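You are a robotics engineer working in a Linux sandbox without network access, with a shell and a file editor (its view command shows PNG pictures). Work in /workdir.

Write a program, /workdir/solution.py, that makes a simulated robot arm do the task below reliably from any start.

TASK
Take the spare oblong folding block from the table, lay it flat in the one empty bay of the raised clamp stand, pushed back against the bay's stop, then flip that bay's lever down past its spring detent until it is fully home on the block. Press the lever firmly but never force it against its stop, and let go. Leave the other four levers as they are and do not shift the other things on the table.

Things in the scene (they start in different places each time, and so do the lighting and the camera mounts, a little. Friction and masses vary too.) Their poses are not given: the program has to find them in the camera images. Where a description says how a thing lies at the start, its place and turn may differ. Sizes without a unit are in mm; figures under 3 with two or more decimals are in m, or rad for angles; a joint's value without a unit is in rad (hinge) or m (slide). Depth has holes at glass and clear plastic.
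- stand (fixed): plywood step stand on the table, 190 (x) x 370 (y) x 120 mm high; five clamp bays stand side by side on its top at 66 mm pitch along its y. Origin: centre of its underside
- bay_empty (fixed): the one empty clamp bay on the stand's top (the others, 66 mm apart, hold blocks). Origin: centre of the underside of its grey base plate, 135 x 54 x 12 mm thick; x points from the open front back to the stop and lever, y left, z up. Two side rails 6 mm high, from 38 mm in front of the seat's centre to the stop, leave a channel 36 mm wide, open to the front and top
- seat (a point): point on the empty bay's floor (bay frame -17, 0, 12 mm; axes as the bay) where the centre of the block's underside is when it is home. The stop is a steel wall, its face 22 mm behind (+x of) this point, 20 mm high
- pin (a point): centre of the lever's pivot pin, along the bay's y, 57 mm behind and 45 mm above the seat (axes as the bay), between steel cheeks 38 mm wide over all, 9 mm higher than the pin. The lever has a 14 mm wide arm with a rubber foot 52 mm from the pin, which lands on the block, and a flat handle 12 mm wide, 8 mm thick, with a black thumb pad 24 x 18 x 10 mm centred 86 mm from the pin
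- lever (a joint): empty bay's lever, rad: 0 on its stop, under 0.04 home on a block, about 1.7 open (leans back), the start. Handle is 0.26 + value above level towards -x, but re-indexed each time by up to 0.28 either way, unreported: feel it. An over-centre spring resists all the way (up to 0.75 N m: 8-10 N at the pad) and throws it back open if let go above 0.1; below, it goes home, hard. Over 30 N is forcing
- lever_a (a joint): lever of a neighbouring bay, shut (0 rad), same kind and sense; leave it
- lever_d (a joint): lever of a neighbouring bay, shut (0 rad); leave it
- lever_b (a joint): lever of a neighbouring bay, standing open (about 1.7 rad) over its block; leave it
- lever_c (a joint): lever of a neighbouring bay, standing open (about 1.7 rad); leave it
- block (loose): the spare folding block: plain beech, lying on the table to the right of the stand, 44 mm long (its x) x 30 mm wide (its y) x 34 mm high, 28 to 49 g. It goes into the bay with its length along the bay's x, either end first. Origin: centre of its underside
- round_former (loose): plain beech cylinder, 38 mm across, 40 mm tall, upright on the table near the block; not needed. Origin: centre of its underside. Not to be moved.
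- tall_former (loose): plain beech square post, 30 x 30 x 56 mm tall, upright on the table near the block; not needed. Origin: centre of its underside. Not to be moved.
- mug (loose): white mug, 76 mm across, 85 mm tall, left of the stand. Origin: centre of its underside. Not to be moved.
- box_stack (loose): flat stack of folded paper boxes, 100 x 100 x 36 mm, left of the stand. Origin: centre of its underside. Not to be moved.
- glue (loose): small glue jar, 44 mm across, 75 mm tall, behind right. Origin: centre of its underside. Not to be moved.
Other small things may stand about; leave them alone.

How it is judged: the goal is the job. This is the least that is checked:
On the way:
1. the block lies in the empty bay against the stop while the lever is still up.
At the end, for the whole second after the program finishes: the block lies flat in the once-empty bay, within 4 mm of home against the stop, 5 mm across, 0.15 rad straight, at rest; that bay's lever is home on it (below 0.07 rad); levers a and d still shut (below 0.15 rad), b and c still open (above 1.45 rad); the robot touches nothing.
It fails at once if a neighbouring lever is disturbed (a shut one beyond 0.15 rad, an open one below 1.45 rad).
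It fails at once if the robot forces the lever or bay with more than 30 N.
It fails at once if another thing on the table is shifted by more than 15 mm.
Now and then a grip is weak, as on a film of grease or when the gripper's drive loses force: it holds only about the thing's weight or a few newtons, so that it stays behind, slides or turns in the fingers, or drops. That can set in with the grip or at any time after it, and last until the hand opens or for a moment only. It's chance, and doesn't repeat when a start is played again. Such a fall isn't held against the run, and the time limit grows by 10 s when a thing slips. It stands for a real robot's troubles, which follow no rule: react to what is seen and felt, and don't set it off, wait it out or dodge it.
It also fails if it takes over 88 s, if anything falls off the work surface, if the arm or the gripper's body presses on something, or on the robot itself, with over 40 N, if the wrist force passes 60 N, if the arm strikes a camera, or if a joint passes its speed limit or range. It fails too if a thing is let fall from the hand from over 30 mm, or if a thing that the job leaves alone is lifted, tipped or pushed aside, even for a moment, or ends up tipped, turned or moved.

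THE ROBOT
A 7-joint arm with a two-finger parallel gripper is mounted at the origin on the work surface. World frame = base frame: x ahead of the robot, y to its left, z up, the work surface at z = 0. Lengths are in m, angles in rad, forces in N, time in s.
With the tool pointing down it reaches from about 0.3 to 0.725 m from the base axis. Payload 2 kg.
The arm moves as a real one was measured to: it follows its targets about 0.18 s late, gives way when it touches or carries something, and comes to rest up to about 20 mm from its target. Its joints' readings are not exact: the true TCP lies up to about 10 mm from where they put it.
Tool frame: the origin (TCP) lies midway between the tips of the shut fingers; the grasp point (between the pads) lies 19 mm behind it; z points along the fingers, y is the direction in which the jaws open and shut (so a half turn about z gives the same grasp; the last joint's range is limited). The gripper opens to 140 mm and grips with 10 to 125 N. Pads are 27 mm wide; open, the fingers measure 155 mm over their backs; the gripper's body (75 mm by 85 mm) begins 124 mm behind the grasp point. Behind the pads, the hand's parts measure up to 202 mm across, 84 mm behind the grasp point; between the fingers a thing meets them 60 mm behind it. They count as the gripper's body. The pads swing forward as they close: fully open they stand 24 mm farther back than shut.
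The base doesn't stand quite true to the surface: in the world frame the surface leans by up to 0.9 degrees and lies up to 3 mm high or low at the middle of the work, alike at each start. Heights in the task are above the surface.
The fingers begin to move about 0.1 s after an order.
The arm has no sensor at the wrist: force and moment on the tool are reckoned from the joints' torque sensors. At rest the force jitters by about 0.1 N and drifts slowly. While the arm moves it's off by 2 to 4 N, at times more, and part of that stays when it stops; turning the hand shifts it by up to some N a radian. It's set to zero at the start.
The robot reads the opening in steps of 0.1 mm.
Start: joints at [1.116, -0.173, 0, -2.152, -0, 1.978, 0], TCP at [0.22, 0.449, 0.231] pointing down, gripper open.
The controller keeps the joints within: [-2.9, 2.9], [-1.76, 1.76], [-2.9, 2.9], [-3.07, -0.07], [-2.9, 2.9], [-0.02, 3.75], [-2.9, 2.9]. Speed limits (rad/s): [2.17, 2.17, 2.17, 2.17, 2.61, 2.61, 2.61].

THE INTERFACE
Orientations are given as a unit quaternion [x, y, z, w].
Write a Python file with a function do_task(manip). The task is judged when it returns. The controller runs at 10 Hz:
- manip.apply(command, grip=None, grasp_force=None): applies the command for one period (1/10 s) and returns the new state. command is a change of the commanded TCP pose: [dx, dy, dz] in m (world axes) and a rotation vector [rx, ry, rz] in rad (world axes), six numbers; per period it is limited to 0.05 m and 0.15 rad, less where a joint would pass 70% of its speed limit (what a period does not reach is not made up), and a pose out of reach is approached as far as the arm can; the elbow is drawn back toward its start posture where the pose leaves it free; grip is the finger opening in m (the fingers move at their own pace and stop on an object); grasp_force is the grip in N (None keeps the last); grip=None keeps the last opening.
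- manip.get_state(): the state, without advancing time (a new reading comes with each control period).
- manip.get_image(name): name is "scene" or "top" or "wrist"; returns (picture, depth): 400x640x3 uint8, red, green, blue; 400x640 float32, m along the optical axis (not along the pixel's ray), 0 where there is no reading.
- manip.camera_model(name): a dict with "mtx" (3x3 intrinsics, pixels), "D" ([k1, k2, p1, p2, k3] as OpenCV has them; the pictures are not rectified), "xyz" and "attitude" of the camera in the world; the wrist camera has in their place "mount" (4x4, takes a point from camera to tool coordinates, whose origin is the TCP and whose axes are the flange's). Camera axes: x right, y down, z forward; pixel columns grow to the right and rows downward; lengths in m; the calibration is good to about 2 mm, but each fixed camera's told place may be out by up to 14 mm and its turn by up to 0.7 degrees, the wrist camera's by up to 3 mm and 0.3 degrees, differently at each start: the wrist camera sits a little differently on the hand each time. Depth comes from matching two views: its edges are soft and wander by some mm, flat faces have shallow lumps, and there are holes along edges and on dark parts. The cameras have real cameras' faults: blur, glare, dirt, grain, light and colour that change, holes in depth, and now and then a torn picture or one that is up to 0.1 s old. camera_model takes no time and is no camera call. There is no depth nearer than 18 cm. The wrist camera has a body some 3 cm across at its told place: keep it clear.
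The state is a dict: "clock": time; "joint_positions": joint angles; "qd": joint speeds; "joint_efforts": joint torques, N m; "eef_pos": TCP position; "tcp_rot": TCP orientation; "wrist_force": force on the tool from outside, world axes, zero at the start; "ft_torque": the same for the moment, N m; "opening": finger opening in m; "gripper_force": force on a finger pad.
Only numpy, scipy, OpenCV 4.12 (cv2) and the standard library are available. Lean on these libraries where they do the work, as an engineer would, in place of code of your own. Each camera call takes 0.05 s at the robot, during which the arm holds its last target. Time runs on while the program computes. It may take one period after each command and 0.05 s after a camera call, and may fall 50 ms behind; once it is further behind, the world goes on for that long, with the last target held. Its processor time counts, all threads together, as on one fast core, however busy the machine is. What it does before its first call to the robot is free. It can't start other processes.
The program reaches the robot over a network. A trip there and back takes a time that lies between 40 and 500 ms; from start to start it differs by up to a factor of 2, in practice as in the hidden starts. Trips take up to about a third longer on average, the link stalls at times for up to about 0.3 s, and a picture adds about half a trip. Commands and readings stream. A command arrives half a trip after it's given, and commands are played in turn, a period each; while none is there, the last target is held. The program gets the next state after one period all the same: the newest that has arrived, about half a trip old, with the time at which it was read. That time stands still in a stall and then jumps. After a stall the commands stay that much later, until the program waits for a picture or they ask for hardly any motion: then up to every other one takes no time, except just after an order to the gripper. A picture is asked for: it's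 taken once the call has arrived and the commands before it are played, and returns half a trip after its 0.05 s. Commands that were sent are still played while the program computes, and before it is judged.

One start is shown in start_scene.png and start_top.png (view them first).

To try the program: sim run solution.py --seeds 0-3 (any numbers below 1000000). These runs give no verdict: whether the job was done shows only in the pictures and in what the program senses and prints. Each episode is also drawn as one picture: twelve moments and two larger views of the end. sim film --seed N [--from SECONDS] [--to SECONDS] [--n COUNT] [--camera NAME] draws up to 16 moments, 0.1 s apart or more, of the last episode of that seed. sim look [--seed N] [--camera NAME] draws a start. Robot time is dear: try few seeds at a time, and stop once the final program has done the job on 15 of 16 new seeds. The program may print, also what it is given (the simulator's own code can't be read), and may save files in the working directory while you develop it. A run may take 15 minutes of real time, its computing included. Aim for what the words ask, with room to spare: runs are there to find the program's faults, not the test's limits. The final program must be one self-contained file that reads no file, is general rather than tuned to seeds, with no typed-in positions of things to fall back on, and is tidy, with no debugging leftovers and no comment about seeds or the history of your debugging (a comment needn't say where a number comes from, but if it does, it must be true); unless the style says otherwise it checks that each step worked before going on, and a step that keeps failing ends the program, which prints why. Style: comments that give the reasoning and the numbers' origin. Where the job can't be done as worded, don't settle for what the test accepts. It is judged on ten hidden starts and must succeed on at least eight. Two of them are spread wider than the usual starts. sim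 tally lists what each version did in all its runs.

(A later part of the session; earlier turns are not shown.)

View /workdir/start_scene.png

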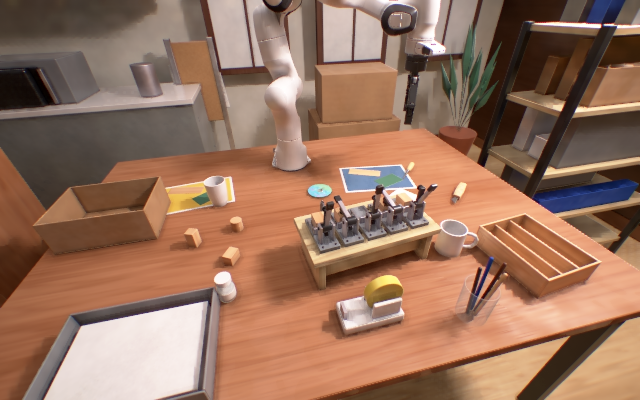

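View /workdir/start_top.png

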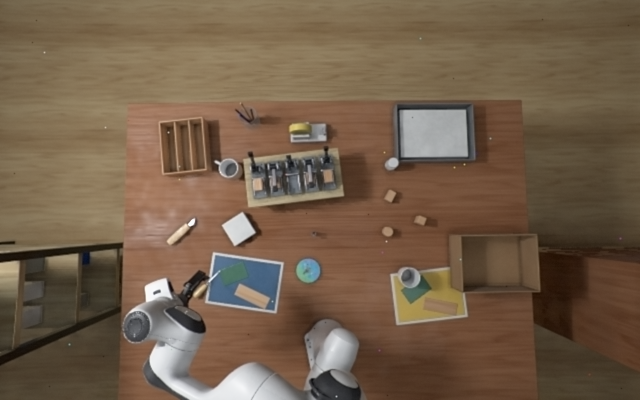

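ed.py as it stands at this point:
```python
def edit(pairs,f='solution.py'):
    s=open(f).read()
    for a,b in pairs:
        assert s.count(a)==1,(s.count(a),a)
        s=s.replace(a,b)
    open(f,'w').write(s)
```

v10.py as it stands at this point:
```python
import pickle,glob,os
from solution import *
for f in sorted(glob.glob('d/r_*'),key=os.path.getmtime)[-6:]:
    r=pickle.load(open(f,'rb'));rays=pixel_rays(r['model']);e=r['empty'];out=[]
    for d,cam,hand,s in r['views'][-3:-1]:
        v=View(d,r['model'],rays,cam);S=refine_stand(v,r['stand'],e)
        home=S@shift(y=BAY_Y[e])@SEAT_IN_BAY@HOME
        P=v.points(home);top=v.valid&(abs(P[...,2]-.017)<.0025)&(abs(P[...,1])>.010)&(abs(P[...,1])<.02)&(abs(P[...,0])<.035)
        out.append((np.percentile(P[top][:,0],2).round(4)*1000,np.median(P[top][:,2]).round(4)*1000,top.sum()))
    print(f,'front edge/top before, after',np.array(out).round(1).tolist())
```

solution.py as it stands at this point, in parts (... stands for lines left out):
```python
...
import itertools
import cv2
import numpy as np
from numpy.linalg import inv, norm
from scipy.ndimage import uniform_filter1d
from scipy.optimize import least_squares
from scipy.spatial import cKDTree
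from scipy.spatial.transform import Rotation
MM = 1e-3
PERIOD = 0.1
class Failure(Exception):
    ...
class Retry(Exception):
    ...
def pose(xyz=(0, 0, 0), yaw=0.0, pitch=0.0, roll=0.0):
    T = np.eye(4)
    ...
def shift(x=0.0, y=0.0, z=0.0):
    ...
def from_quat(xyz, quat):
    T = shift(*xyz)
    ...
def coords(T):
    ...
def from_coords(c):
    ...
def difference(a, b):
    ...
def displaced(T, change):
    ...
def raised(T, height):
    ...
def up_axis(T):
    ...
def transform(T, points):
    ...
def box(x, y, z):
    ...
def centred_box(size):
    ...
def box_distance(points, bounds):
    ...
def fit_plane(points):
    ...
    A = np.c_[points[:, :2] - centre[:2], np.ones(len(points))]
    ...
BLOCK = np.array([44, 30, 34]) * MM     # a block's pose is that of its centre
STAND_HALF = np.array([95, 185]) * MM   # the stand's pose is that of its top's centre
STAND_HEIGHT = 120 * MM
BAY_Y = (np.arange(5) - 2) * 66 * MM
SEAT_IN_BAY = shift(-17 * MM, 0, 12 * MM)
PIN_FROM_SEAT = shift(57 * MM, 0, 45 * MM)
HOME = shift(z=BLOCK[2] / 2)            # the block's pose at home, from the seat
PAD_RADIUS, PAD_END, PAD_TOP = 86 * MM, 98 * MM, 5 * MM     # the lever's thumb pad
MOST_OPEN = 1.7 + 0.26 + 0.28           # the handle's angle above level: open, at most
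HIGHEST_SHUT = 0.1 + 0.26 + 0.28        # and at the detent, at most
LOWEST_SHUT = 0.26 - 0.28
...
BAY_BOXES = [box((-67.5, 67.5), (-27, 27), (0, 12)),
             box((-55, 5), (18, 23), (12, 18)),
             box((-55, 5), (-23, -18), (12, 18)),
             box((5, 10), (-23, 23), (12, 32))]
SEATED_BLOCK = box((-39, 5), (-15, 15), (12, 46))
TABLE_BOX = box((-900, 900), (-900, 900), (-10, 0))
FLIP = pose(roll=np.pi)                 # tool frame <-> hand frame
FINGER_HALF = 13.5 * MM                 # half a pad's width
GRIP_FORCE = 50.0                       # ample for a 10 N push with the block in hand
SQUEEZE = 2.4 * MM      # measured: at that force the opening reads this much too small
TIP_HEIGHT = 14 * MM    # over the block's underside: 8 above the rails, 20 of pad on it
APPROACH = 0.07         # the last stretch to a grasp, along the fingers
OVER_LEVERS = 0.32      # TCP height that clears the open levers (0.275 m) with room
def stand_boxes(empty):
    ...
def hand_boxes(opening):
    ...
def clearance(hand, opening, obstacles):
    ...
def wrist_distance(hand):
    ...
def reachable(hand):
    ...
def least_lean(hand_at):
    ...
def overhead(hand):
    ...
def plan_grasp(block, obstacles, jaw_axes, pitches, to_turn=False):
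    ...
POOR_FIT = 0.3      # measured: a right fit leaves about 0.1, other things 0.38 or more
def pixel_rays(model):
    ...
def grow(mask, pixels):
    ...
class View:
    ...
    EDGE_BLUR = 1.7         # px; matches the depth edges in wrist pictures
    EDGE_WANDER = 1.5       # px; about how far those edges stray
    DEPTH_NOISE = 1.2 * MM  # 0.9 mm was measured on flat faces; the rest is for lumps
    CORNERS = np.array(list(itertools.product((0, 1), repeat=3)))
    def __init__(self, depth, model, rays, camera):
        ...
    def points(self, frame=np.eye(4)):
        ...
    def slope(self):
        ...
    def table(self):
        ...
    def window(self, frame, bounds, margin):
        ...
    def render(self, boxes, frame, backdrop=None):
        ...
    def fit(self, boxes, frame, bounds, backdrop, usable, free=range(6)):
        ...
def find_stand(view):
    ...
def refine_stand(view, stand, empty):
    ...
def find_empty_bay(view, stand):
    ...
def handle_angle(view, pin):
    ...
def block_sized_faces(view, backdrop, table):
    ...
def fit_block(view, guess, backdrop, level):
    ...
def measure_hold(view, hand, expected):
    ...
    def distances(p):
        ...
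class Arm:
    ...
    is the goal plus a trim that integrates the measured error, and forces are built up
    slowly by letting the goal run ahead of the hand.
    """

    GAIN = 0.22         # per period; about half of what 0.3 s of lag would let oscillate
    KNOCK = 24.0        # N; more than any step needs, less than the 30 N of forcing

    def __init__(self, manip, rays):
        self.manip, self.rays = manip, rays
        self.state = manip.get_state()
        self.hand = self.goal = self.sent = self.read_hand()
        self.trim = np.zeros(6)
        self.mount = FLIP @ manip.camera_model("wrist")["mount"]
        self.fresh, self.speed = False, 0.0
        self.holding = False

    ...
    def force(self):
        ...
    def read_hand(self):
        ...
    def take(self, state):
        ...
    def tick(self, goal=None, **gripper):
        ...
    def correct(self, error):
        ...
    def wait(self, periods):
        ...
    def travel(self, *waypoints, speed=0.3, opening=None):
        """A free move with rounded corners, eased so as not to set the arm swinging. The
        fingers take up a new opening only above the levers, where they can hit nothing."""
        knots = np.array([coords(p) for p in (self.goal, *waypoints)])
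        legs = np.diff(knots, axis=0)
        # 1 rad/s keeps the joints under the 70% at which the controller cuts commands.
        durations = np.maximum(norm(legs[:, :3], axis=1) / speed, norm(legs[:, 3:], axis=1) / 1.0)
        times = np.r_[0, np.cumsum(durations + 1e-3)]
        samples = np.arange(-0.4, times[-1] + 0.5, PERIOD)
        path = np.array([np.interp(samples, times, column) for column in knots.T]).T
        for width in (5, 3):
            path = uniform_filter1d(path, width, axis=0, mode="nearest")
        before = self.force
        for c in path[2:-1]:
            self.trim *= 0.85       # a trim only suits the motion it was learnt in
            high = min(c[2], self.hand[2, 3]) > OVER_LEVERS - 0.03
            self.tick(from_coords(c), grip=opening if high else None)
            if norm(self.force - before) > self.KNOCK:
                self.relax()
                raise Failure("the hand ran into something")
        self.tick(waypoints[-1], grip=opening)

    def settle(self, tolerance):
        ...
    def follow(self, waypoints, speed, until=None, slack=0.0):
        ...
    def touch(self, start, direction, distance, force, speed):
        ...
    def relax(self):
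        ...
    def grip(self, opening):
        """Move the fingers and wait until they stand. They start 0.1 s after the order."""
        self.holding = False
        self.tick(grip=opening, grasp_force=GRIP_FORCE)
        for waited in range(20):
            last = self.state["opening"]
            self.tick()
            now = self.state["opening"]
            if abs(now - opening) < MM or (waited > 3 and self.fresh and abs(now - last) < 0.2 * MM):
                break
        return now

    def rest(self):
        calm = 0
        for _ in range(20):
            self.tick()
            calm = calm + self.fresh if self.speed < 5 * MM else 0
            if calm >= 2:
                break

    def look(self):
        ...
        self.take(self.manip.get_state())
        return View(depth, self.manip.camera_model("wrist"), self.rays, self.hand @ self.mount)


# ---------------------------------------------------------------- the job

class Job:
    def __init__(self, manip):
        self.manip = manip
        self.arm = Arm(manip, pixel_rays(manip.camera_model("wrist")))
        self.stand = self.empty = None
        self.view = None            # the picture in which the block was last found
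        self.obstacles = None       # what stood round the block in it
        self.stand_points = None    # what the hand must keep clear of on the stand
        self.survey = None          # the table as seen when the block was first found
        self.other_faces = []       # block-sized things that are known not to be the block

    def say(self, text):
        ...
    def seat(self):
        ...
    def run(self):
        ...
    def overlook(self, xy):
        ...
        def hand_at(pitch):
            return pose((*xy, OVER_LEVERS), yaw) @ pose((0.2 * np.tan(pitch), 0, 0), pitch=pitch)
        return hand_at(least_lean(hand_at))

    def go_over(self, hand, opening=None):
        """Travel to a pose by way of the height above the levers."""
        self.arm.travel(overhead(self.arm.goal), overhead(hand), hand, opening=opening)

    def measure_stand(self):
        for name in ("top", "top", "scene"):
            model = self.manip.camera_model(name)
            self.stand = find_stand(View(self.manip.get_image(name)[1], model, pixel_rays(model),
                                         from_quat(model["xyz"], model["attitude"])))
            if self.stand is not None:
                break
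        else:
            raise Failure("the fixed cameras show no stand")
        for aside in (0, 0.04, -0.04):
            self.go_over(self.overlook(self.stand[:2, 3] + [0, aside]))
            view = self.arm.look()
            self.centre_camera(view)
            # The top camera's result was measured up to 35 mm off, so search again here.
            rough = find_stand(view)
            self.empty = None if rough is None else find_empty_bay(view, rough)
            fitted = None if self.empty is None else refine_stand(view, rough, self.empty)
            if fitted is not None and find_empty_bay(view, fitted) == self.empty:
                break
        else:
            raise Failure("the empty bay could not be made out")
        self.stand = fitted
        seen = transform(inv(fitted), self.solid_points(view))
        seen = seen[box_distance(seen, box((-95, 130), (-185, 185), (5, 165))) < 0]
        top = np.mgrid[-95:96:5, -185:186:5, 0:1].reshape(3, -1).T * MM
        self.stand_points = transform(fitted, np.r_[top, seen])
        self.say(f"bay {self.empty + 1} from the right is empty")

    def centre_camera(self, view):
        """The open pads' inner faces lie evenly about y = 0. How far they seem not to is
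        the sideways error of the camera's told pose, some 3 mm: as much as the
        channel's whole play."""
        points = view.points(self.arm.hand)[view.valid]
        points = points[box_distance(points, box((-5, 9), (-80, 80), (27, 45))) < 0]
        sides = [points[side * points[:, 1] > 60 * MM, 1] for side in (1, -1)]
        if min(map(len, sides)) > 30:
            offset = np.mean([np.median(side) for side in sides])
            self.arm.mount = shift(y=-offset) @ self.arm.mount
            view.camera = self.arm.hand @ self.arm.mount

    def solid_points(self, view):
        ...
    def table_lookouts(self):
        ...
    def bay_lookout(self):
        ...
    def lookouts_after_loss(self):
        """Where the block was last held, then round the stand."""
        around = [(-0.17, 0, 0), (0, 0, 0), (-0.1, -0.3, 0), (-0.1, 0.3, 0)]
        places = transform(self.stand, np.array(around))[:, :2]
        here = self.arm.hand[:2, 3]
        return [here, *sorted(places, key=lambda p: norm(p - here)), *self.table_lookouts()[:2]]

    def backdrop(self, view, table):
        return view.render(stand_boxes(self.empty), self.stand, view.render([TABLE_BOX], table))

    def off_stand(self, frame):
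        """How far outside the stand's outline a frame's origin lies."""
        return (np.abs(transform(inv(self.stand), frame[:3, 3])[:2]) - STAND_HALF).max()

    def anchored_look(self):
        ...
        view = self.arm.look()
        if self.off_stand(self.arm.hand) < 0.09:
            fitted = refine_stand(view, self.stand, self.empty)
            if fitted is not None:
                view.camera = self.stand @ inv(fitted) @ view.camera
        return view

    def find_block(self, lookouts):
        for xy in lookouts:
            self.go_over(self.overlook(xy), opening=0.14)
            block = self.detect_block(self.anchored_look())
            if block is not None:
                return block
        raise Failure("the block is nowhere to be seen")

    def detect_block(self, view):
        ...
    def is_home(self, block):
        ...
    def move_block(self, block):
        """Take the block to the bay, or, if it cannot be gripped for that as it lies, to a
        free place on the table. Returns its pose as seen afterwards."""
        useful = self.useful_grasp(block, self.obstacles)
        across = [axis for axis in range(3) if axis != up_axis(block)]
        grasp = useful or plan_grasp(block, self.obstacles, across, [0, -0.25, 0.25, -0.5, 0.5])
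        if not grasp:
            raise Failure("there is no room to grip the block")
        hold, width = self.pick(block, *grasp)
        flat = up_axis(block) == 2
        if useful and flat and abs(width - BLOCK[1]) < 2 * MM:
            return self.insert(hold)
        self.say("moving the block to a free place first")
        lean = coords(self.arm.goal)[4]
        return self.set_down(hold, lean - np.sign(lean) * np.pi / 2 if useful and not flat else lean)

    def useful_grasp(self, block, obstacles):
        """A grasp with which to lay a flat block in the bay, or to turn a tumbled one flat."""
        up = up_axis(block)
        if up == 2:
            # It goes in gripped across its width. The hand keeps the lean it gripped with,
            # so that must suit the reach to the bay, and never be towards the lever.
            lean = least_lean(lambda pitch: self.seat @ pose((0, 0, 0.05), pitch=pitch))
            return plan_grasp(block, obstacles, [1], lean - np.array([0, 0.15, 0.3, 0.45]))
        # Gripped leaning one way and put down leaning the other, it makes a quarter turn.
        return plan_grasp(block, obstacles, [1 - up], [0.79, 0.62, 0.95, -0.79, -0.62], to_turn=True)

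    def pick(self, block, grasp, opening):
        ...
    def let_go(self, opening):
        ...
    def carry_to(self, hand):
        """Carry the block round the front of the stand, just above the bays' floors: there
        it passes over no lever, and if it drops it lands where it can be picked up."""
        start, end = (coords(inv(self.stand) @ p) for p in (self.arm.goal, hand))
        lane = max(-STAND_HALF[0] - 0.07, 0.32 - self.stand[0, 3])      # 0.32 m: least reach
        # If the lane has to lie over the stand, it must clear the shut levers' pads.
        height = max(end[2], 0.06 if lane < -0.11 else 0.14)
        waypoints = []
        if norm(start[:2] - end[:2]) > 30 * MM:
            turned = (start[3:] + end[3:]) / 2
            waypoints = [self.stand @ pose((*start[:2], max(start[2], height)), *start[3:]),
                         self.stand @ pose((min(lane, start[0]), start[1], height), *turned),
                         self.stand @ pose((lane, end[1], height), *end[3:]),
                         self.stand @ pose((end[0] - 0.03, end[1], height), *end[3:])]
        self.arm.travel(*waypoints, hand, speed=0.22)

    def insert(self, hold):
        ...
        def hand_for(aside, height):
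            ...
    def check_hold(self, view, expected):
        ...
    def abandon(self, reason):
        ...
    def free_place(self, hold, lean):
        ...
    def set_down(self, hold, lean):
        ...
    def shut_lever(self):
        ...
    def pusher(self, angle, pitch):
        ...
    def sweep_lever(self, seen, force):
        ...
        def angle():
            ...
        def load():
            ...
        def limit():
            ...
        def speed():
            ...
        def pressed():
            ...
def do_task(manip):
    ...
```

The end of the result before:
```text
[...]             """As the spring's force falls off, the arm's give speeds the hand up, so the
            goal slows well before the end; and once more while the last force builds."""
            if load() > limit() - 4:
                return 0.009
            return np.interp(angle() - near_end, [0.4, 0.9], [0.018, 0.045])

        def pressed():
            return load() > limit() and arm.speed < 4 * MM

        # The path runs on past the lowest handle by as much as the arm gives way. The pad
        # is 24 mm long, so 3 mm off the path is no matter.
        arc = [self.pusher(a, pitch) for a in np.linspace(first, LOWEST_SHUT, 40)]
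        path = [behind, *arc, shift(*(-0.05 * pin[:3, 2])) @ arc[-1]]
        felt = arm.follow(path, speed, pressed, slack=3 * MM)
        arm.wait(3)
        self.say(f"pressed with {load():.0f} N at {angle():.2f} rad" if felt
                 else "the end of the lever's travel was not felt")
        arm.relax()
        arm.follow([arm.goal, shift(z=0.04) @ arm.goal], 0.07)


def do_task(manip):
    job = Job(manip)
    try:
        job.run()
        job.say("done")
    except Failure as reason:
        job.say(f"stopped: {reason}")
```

```bash
cd /workdir; sed -i 's/top=v.valid&/top=v.valid\&(v.slope()<1)\&/; s/np.percentile(P\[top\]\[:,0\],2)/np.percentile(P[top][:,0],0)/; s/>.010)/>.008)/' v10.py; python3 v10.py; python3 -c "
import cv2,numpy as np
cv2.imwrite('a.png',np.vstack([cv2.resize(cv2.imread('pics/'+f)[740:1000,60:600],None,fx=2.6,fy=2.6,interpolation=cv2.INTER_CUBIC) for f in ('film_24_17.png','film_24_19.png')]))"; sim film --seed 1 --from 23 --to 35.2 --n 2 --camera wrist
```

View /workdir/a.png

```text
d/r_452_-46.pkl front edge/top before, after [[-21.1, 16.9, 271.0], [13.6, 16.2, 4.0]]
d/r_473_-40.pkl front edge/top before, after [[-22.9, 17.0, 248.0], [-8.7, 17.1, 14.0]]
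d/r_471_-108.pkl front edge/top before, after [[-21.3, 16.9, 213.0], [3.6, 16.4, 2.0]]
d/r_504_-38.pkl front edge/top before, after [[-21.3, 17.0, 236.0], [-9.4, 17.2, 69.0]]
d/r_531_33.pkl front edge/top before, after [[-21.1, 16.9, 256.0], [-6.3, 16.8, 53.0]]
d/r_652_115.pkl front edge/top before, after [[-23.0, 17.0, 213.0], [-1.3, 16.0, 3.0]]
picture: /workdir/pics/part_1_1.png
```

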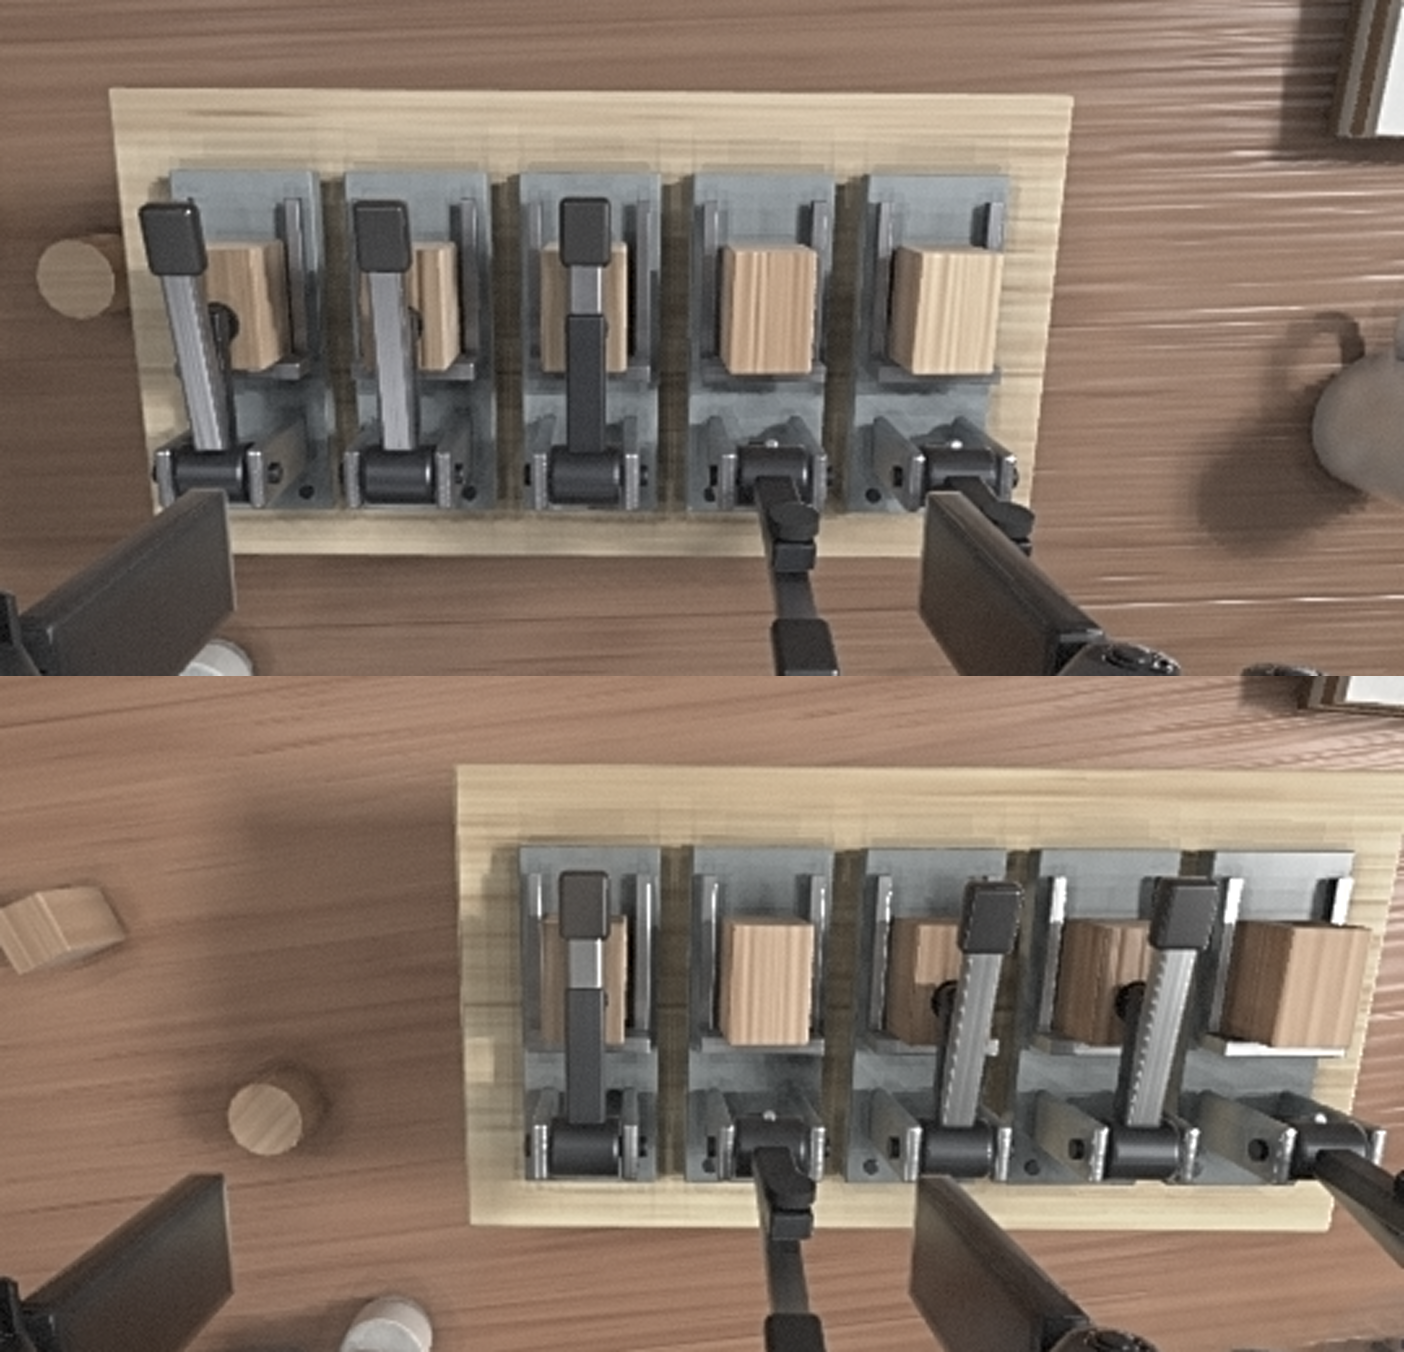

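```bash
cd /workdir; python3 - <<'E'
from ed import edit
edit([
("""            if abs(now - opening) < MM or (waited > 3 and self.fresh and abs(now - last) < 0.2 * MM):
""","""            stopped = waited > 3 and self.fresh and abs(now - last) < 0.2 * MM
            if stopped or abs(now - opening) < MM:
"""),
("""        return self.set_down(hold, lean - np.sign(lean) * np.pi / 2 if useful and not flat else lean)
""","""        if useful and not flat:
            lean -= np.sign(lean) * np.pi / 2
        return self.set_down(hold, lean)
"""),
("""        return plan_grasp(block, obstacles, [1 - up], [0.79, 0.62, 0.95, -0.79, -0.62], to_turn=True)
""","""        # Leaning back more than 0.95 rad would bring the camera too near the table.
        pitches = [0.79, 0.62, 0.95, -0.79, -0.62]
        return plan_grasp(block, obstacles, [1 - up], pitches, to_turn=True)
"""),
("""some 3 mm: as much as the
        channel's whole play.""","""some 3 mm: all the play
        that the channel leaves to one side."""),
("it passes over no lever, and if it drops it lands where it can be picked up.","it passes over no lever, and if it drops it mostly lands on open table."),
("# 1 rad/s keeps the joints under the 70% at which the controller cuts commands.","# 1 rad/s is well under the 1.5 at which the controller cuts a joint's command."),
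("    def rest(self):\n","    def rest(self):\n        \"\"\"Wait until two readings in a row show the hand all but still.\"\"\"\n"),
("    def backdrop(self, view, table):\n","    def backdrop(self, view, table):\n        \"\"\"The depth that table and stand alone would show.\"\"\"\n"),
("    def measure_stand(self):\n","    def measure_stand(self):\n        \"\"\"Find the stand from afar, then its exact pose and the empty bay from above.\"\"\"\n"),
("    def find_block(self, lookouts):\n","    def find_block(self, lookouts):\n        \"\"\"Look from one place after another until the block is seen; returns its pose.\"\"\"\n"),
("    def __init__(self, manip, rays):\n        self.manip, self.rays = manip, rays\n","    def __init__(self, manip):\n        self.manip = manip\n        self.rays = pixel_rays(manip.camera_model(\"wrist\"))\n"),
("""Arm(manip, pixel_rays(manip.camera_model("wrist")))""","Arm(manip)"),
])
E
awk 'length>100' solution.py; sim run solution.py --seeds 1000-1007
```

```text
seed 1000: ran (39.23 s, 0.89 s of it while the program computed)
  peaks (forces smoothed over 0.04 s; joint_speed as a share of its limit): {'wrist_N': 15.67, 'joint_speed': 0.39}
  printed:
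      4.0 s  bay 2 from the right is empty
     13.6 s  the block is in the hand
     20.5 s  touched down 0.1 mm above the floor
     25.6 s  the block lies (-0.5, 0.3, -0.1) mm from home
     35.3 s  pressed with 15 N at 0.38 rad
     37.9 s  the lever is home, its handle 0.42 rad above level
     37.9 s  done
seed 1001: ran (40.65 s, 0.79 s of it while the program computed)
  peaks (forces smoothed over 0.04 s; joint_speed as a share of its limit): {'wrist_N': 16.92, 'joint_speed': 0.46}
  printed:
      4.7 s  bay 1 from the right is empty
     14.1 s  the block is in the hand
     21.4 s  touched down -0.1 mm above the floor
     26.5 s  the block lies (-0.8, -3.3, 0.4) mm from home
     36.0 s  pressed with 15 N at 0.03 rad
     39.2 s  the lever is home, its handle 0.06 rad above level
     39.2 s  done
seed 1002: ran (38.95 s, 1.0 s of it while the program computed)
  peaks (forces smoothed over 0.04 s; joint_speed as a share of its limit): {'wrist_N': 16.52, 'joint_speed': 0.39}
  printed:
      3.8 s  bay 3 from the right is empty
     12.7 s  the block is in the hand
     19.8 s  touched down 0.1 mm above the floor
     25.0 s  the block lies (-0.1, -2.9, 0.1) mm from home
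     34.5 s  pressed with 14 N at 0.28 rad
     37.5 s  the lever is home, its handle 0.36 rad above level
     37.5 s  done
seed 1003: ran (40.72 s, 0.92 s of it while the program computed)
  peaks (forces smoothed over 0.04 s; joint_speed as a share of its limit): {'wrist_N': 17.04, 'joint_speed': 0.47}
  printed:
      3.4 s  bay 5 from the right is empty
     13.7 s  the block is in the hand
     21.5 s  touched down -0.3 mm above the floor
     26.5 s  the block lies (-1.2, 0.5, -0.2) mm from home
     36.3 s  pressed with 16 N at 0.21 rad
     39.3 s  the lever is home, its handle 0.27 rad above level
     39.3 s  done
seed 1004: ran (39.0 s, 0.92 s of it while the program computed)
  peaks (forces smoothed over 0.04 s; joint_speed as a share of its limit): {'wrist_N': 16.1, 'joint_speed': 0.39}
  printed:
      3.9 s  bay 1 from the right is empty
     13.1 s  the block is in the hand
     20.2 s  touched down 0.0 mm above the floor
     25.5 s  the block lies (-0.1, 0.4, 0.3) mm from home
     34.8 s  pressed with 15 N at 0.14 rad
     37.6 s  the lever is home, its handle 0.21 rad above level
     37.6 s  done
seed 1005: ran (42.68 s, 0.96 s of it while the program computed)
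  peaks (forces smoothed over 0.04 s; joint_speed as a share of its limit): {'wrist_N': 18.05, 'joint_speed': 0.65}
  printed:
      3.8 s  bay 4 from the right is empty
     13.9 s  the block is in the hand
     23.7 s  touched down -0.4 mm above the floor
     28.8 s  the block lies (-1.1, -2.0, -0.0) mm from home
     38.4 s  pressed with 14 N at 0.28 rad
     41.3 s  the lever is home, its handle 0.33 rad above level
     41.3 s  done
seed 1006: ran (41.45 s, 0.81 s of it while the program computed)
  peaks (forces smoothed over 0.04 s; joint_speed as a share of its limit): {'wrist_N': 15.83, 'joint_speed': 0.33}
  printed:
      3.9 s  bay 4 from the right is empty
     13.2 s  the block is in the hand
     21.5 s  touched down -0.0 mm above the floor
     27.7 s  the block lies (-0.8, -2.4, -0.1) mm from home
     37.0 s  pressed with 15 N at 0.22 rad
     40.0 s  the lever is home, its handle 0.23 rad above level
     40.0 s  done
seed 1007: ran (38.73 s, 0.88 s of it while the program computed)
  peaks (forces smoothed over 0.04 s; joint_speed as a share of its limit): {'wrist_N': 16.09, 'joint_speed': 0.35}
  printed:
      3.9 s  bay 2 from the right is empty
     13.0 s  the block is in the hand
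     20.5 s  touched down 0.0 mm above the floor
     25.7 s  the block lies (0.5, -2.0, 0.2) mm from home
     34.4 s  pressed with 15 N at 0.08 rad
     37.3 s  the lever is home, its handle 0.11 rad above level
     37.3 s  done
seed 1000 drawn, picture: /workdir/pics/film_38_1000.png
seed 1001 drawn, picture: /workdir/pics/film_38_1001.png
seed 1002 drawn, picture: /workdir/pics/film_38_1002.png
seed 1003 drawn, picture: /workdir/pics/film_38_1003.png
seed 1004 drawn, picture: /workdir/pics/film_38_1004.png
seed 1005 drawn, picture: /workdir/pics/film_38_1005.png
seed 1006 drawn, picture: /workdir/pics/film_38_1006.png
seed 1007 drawn, picture: /workdir/pics/film_38_1007.png
8 run
```

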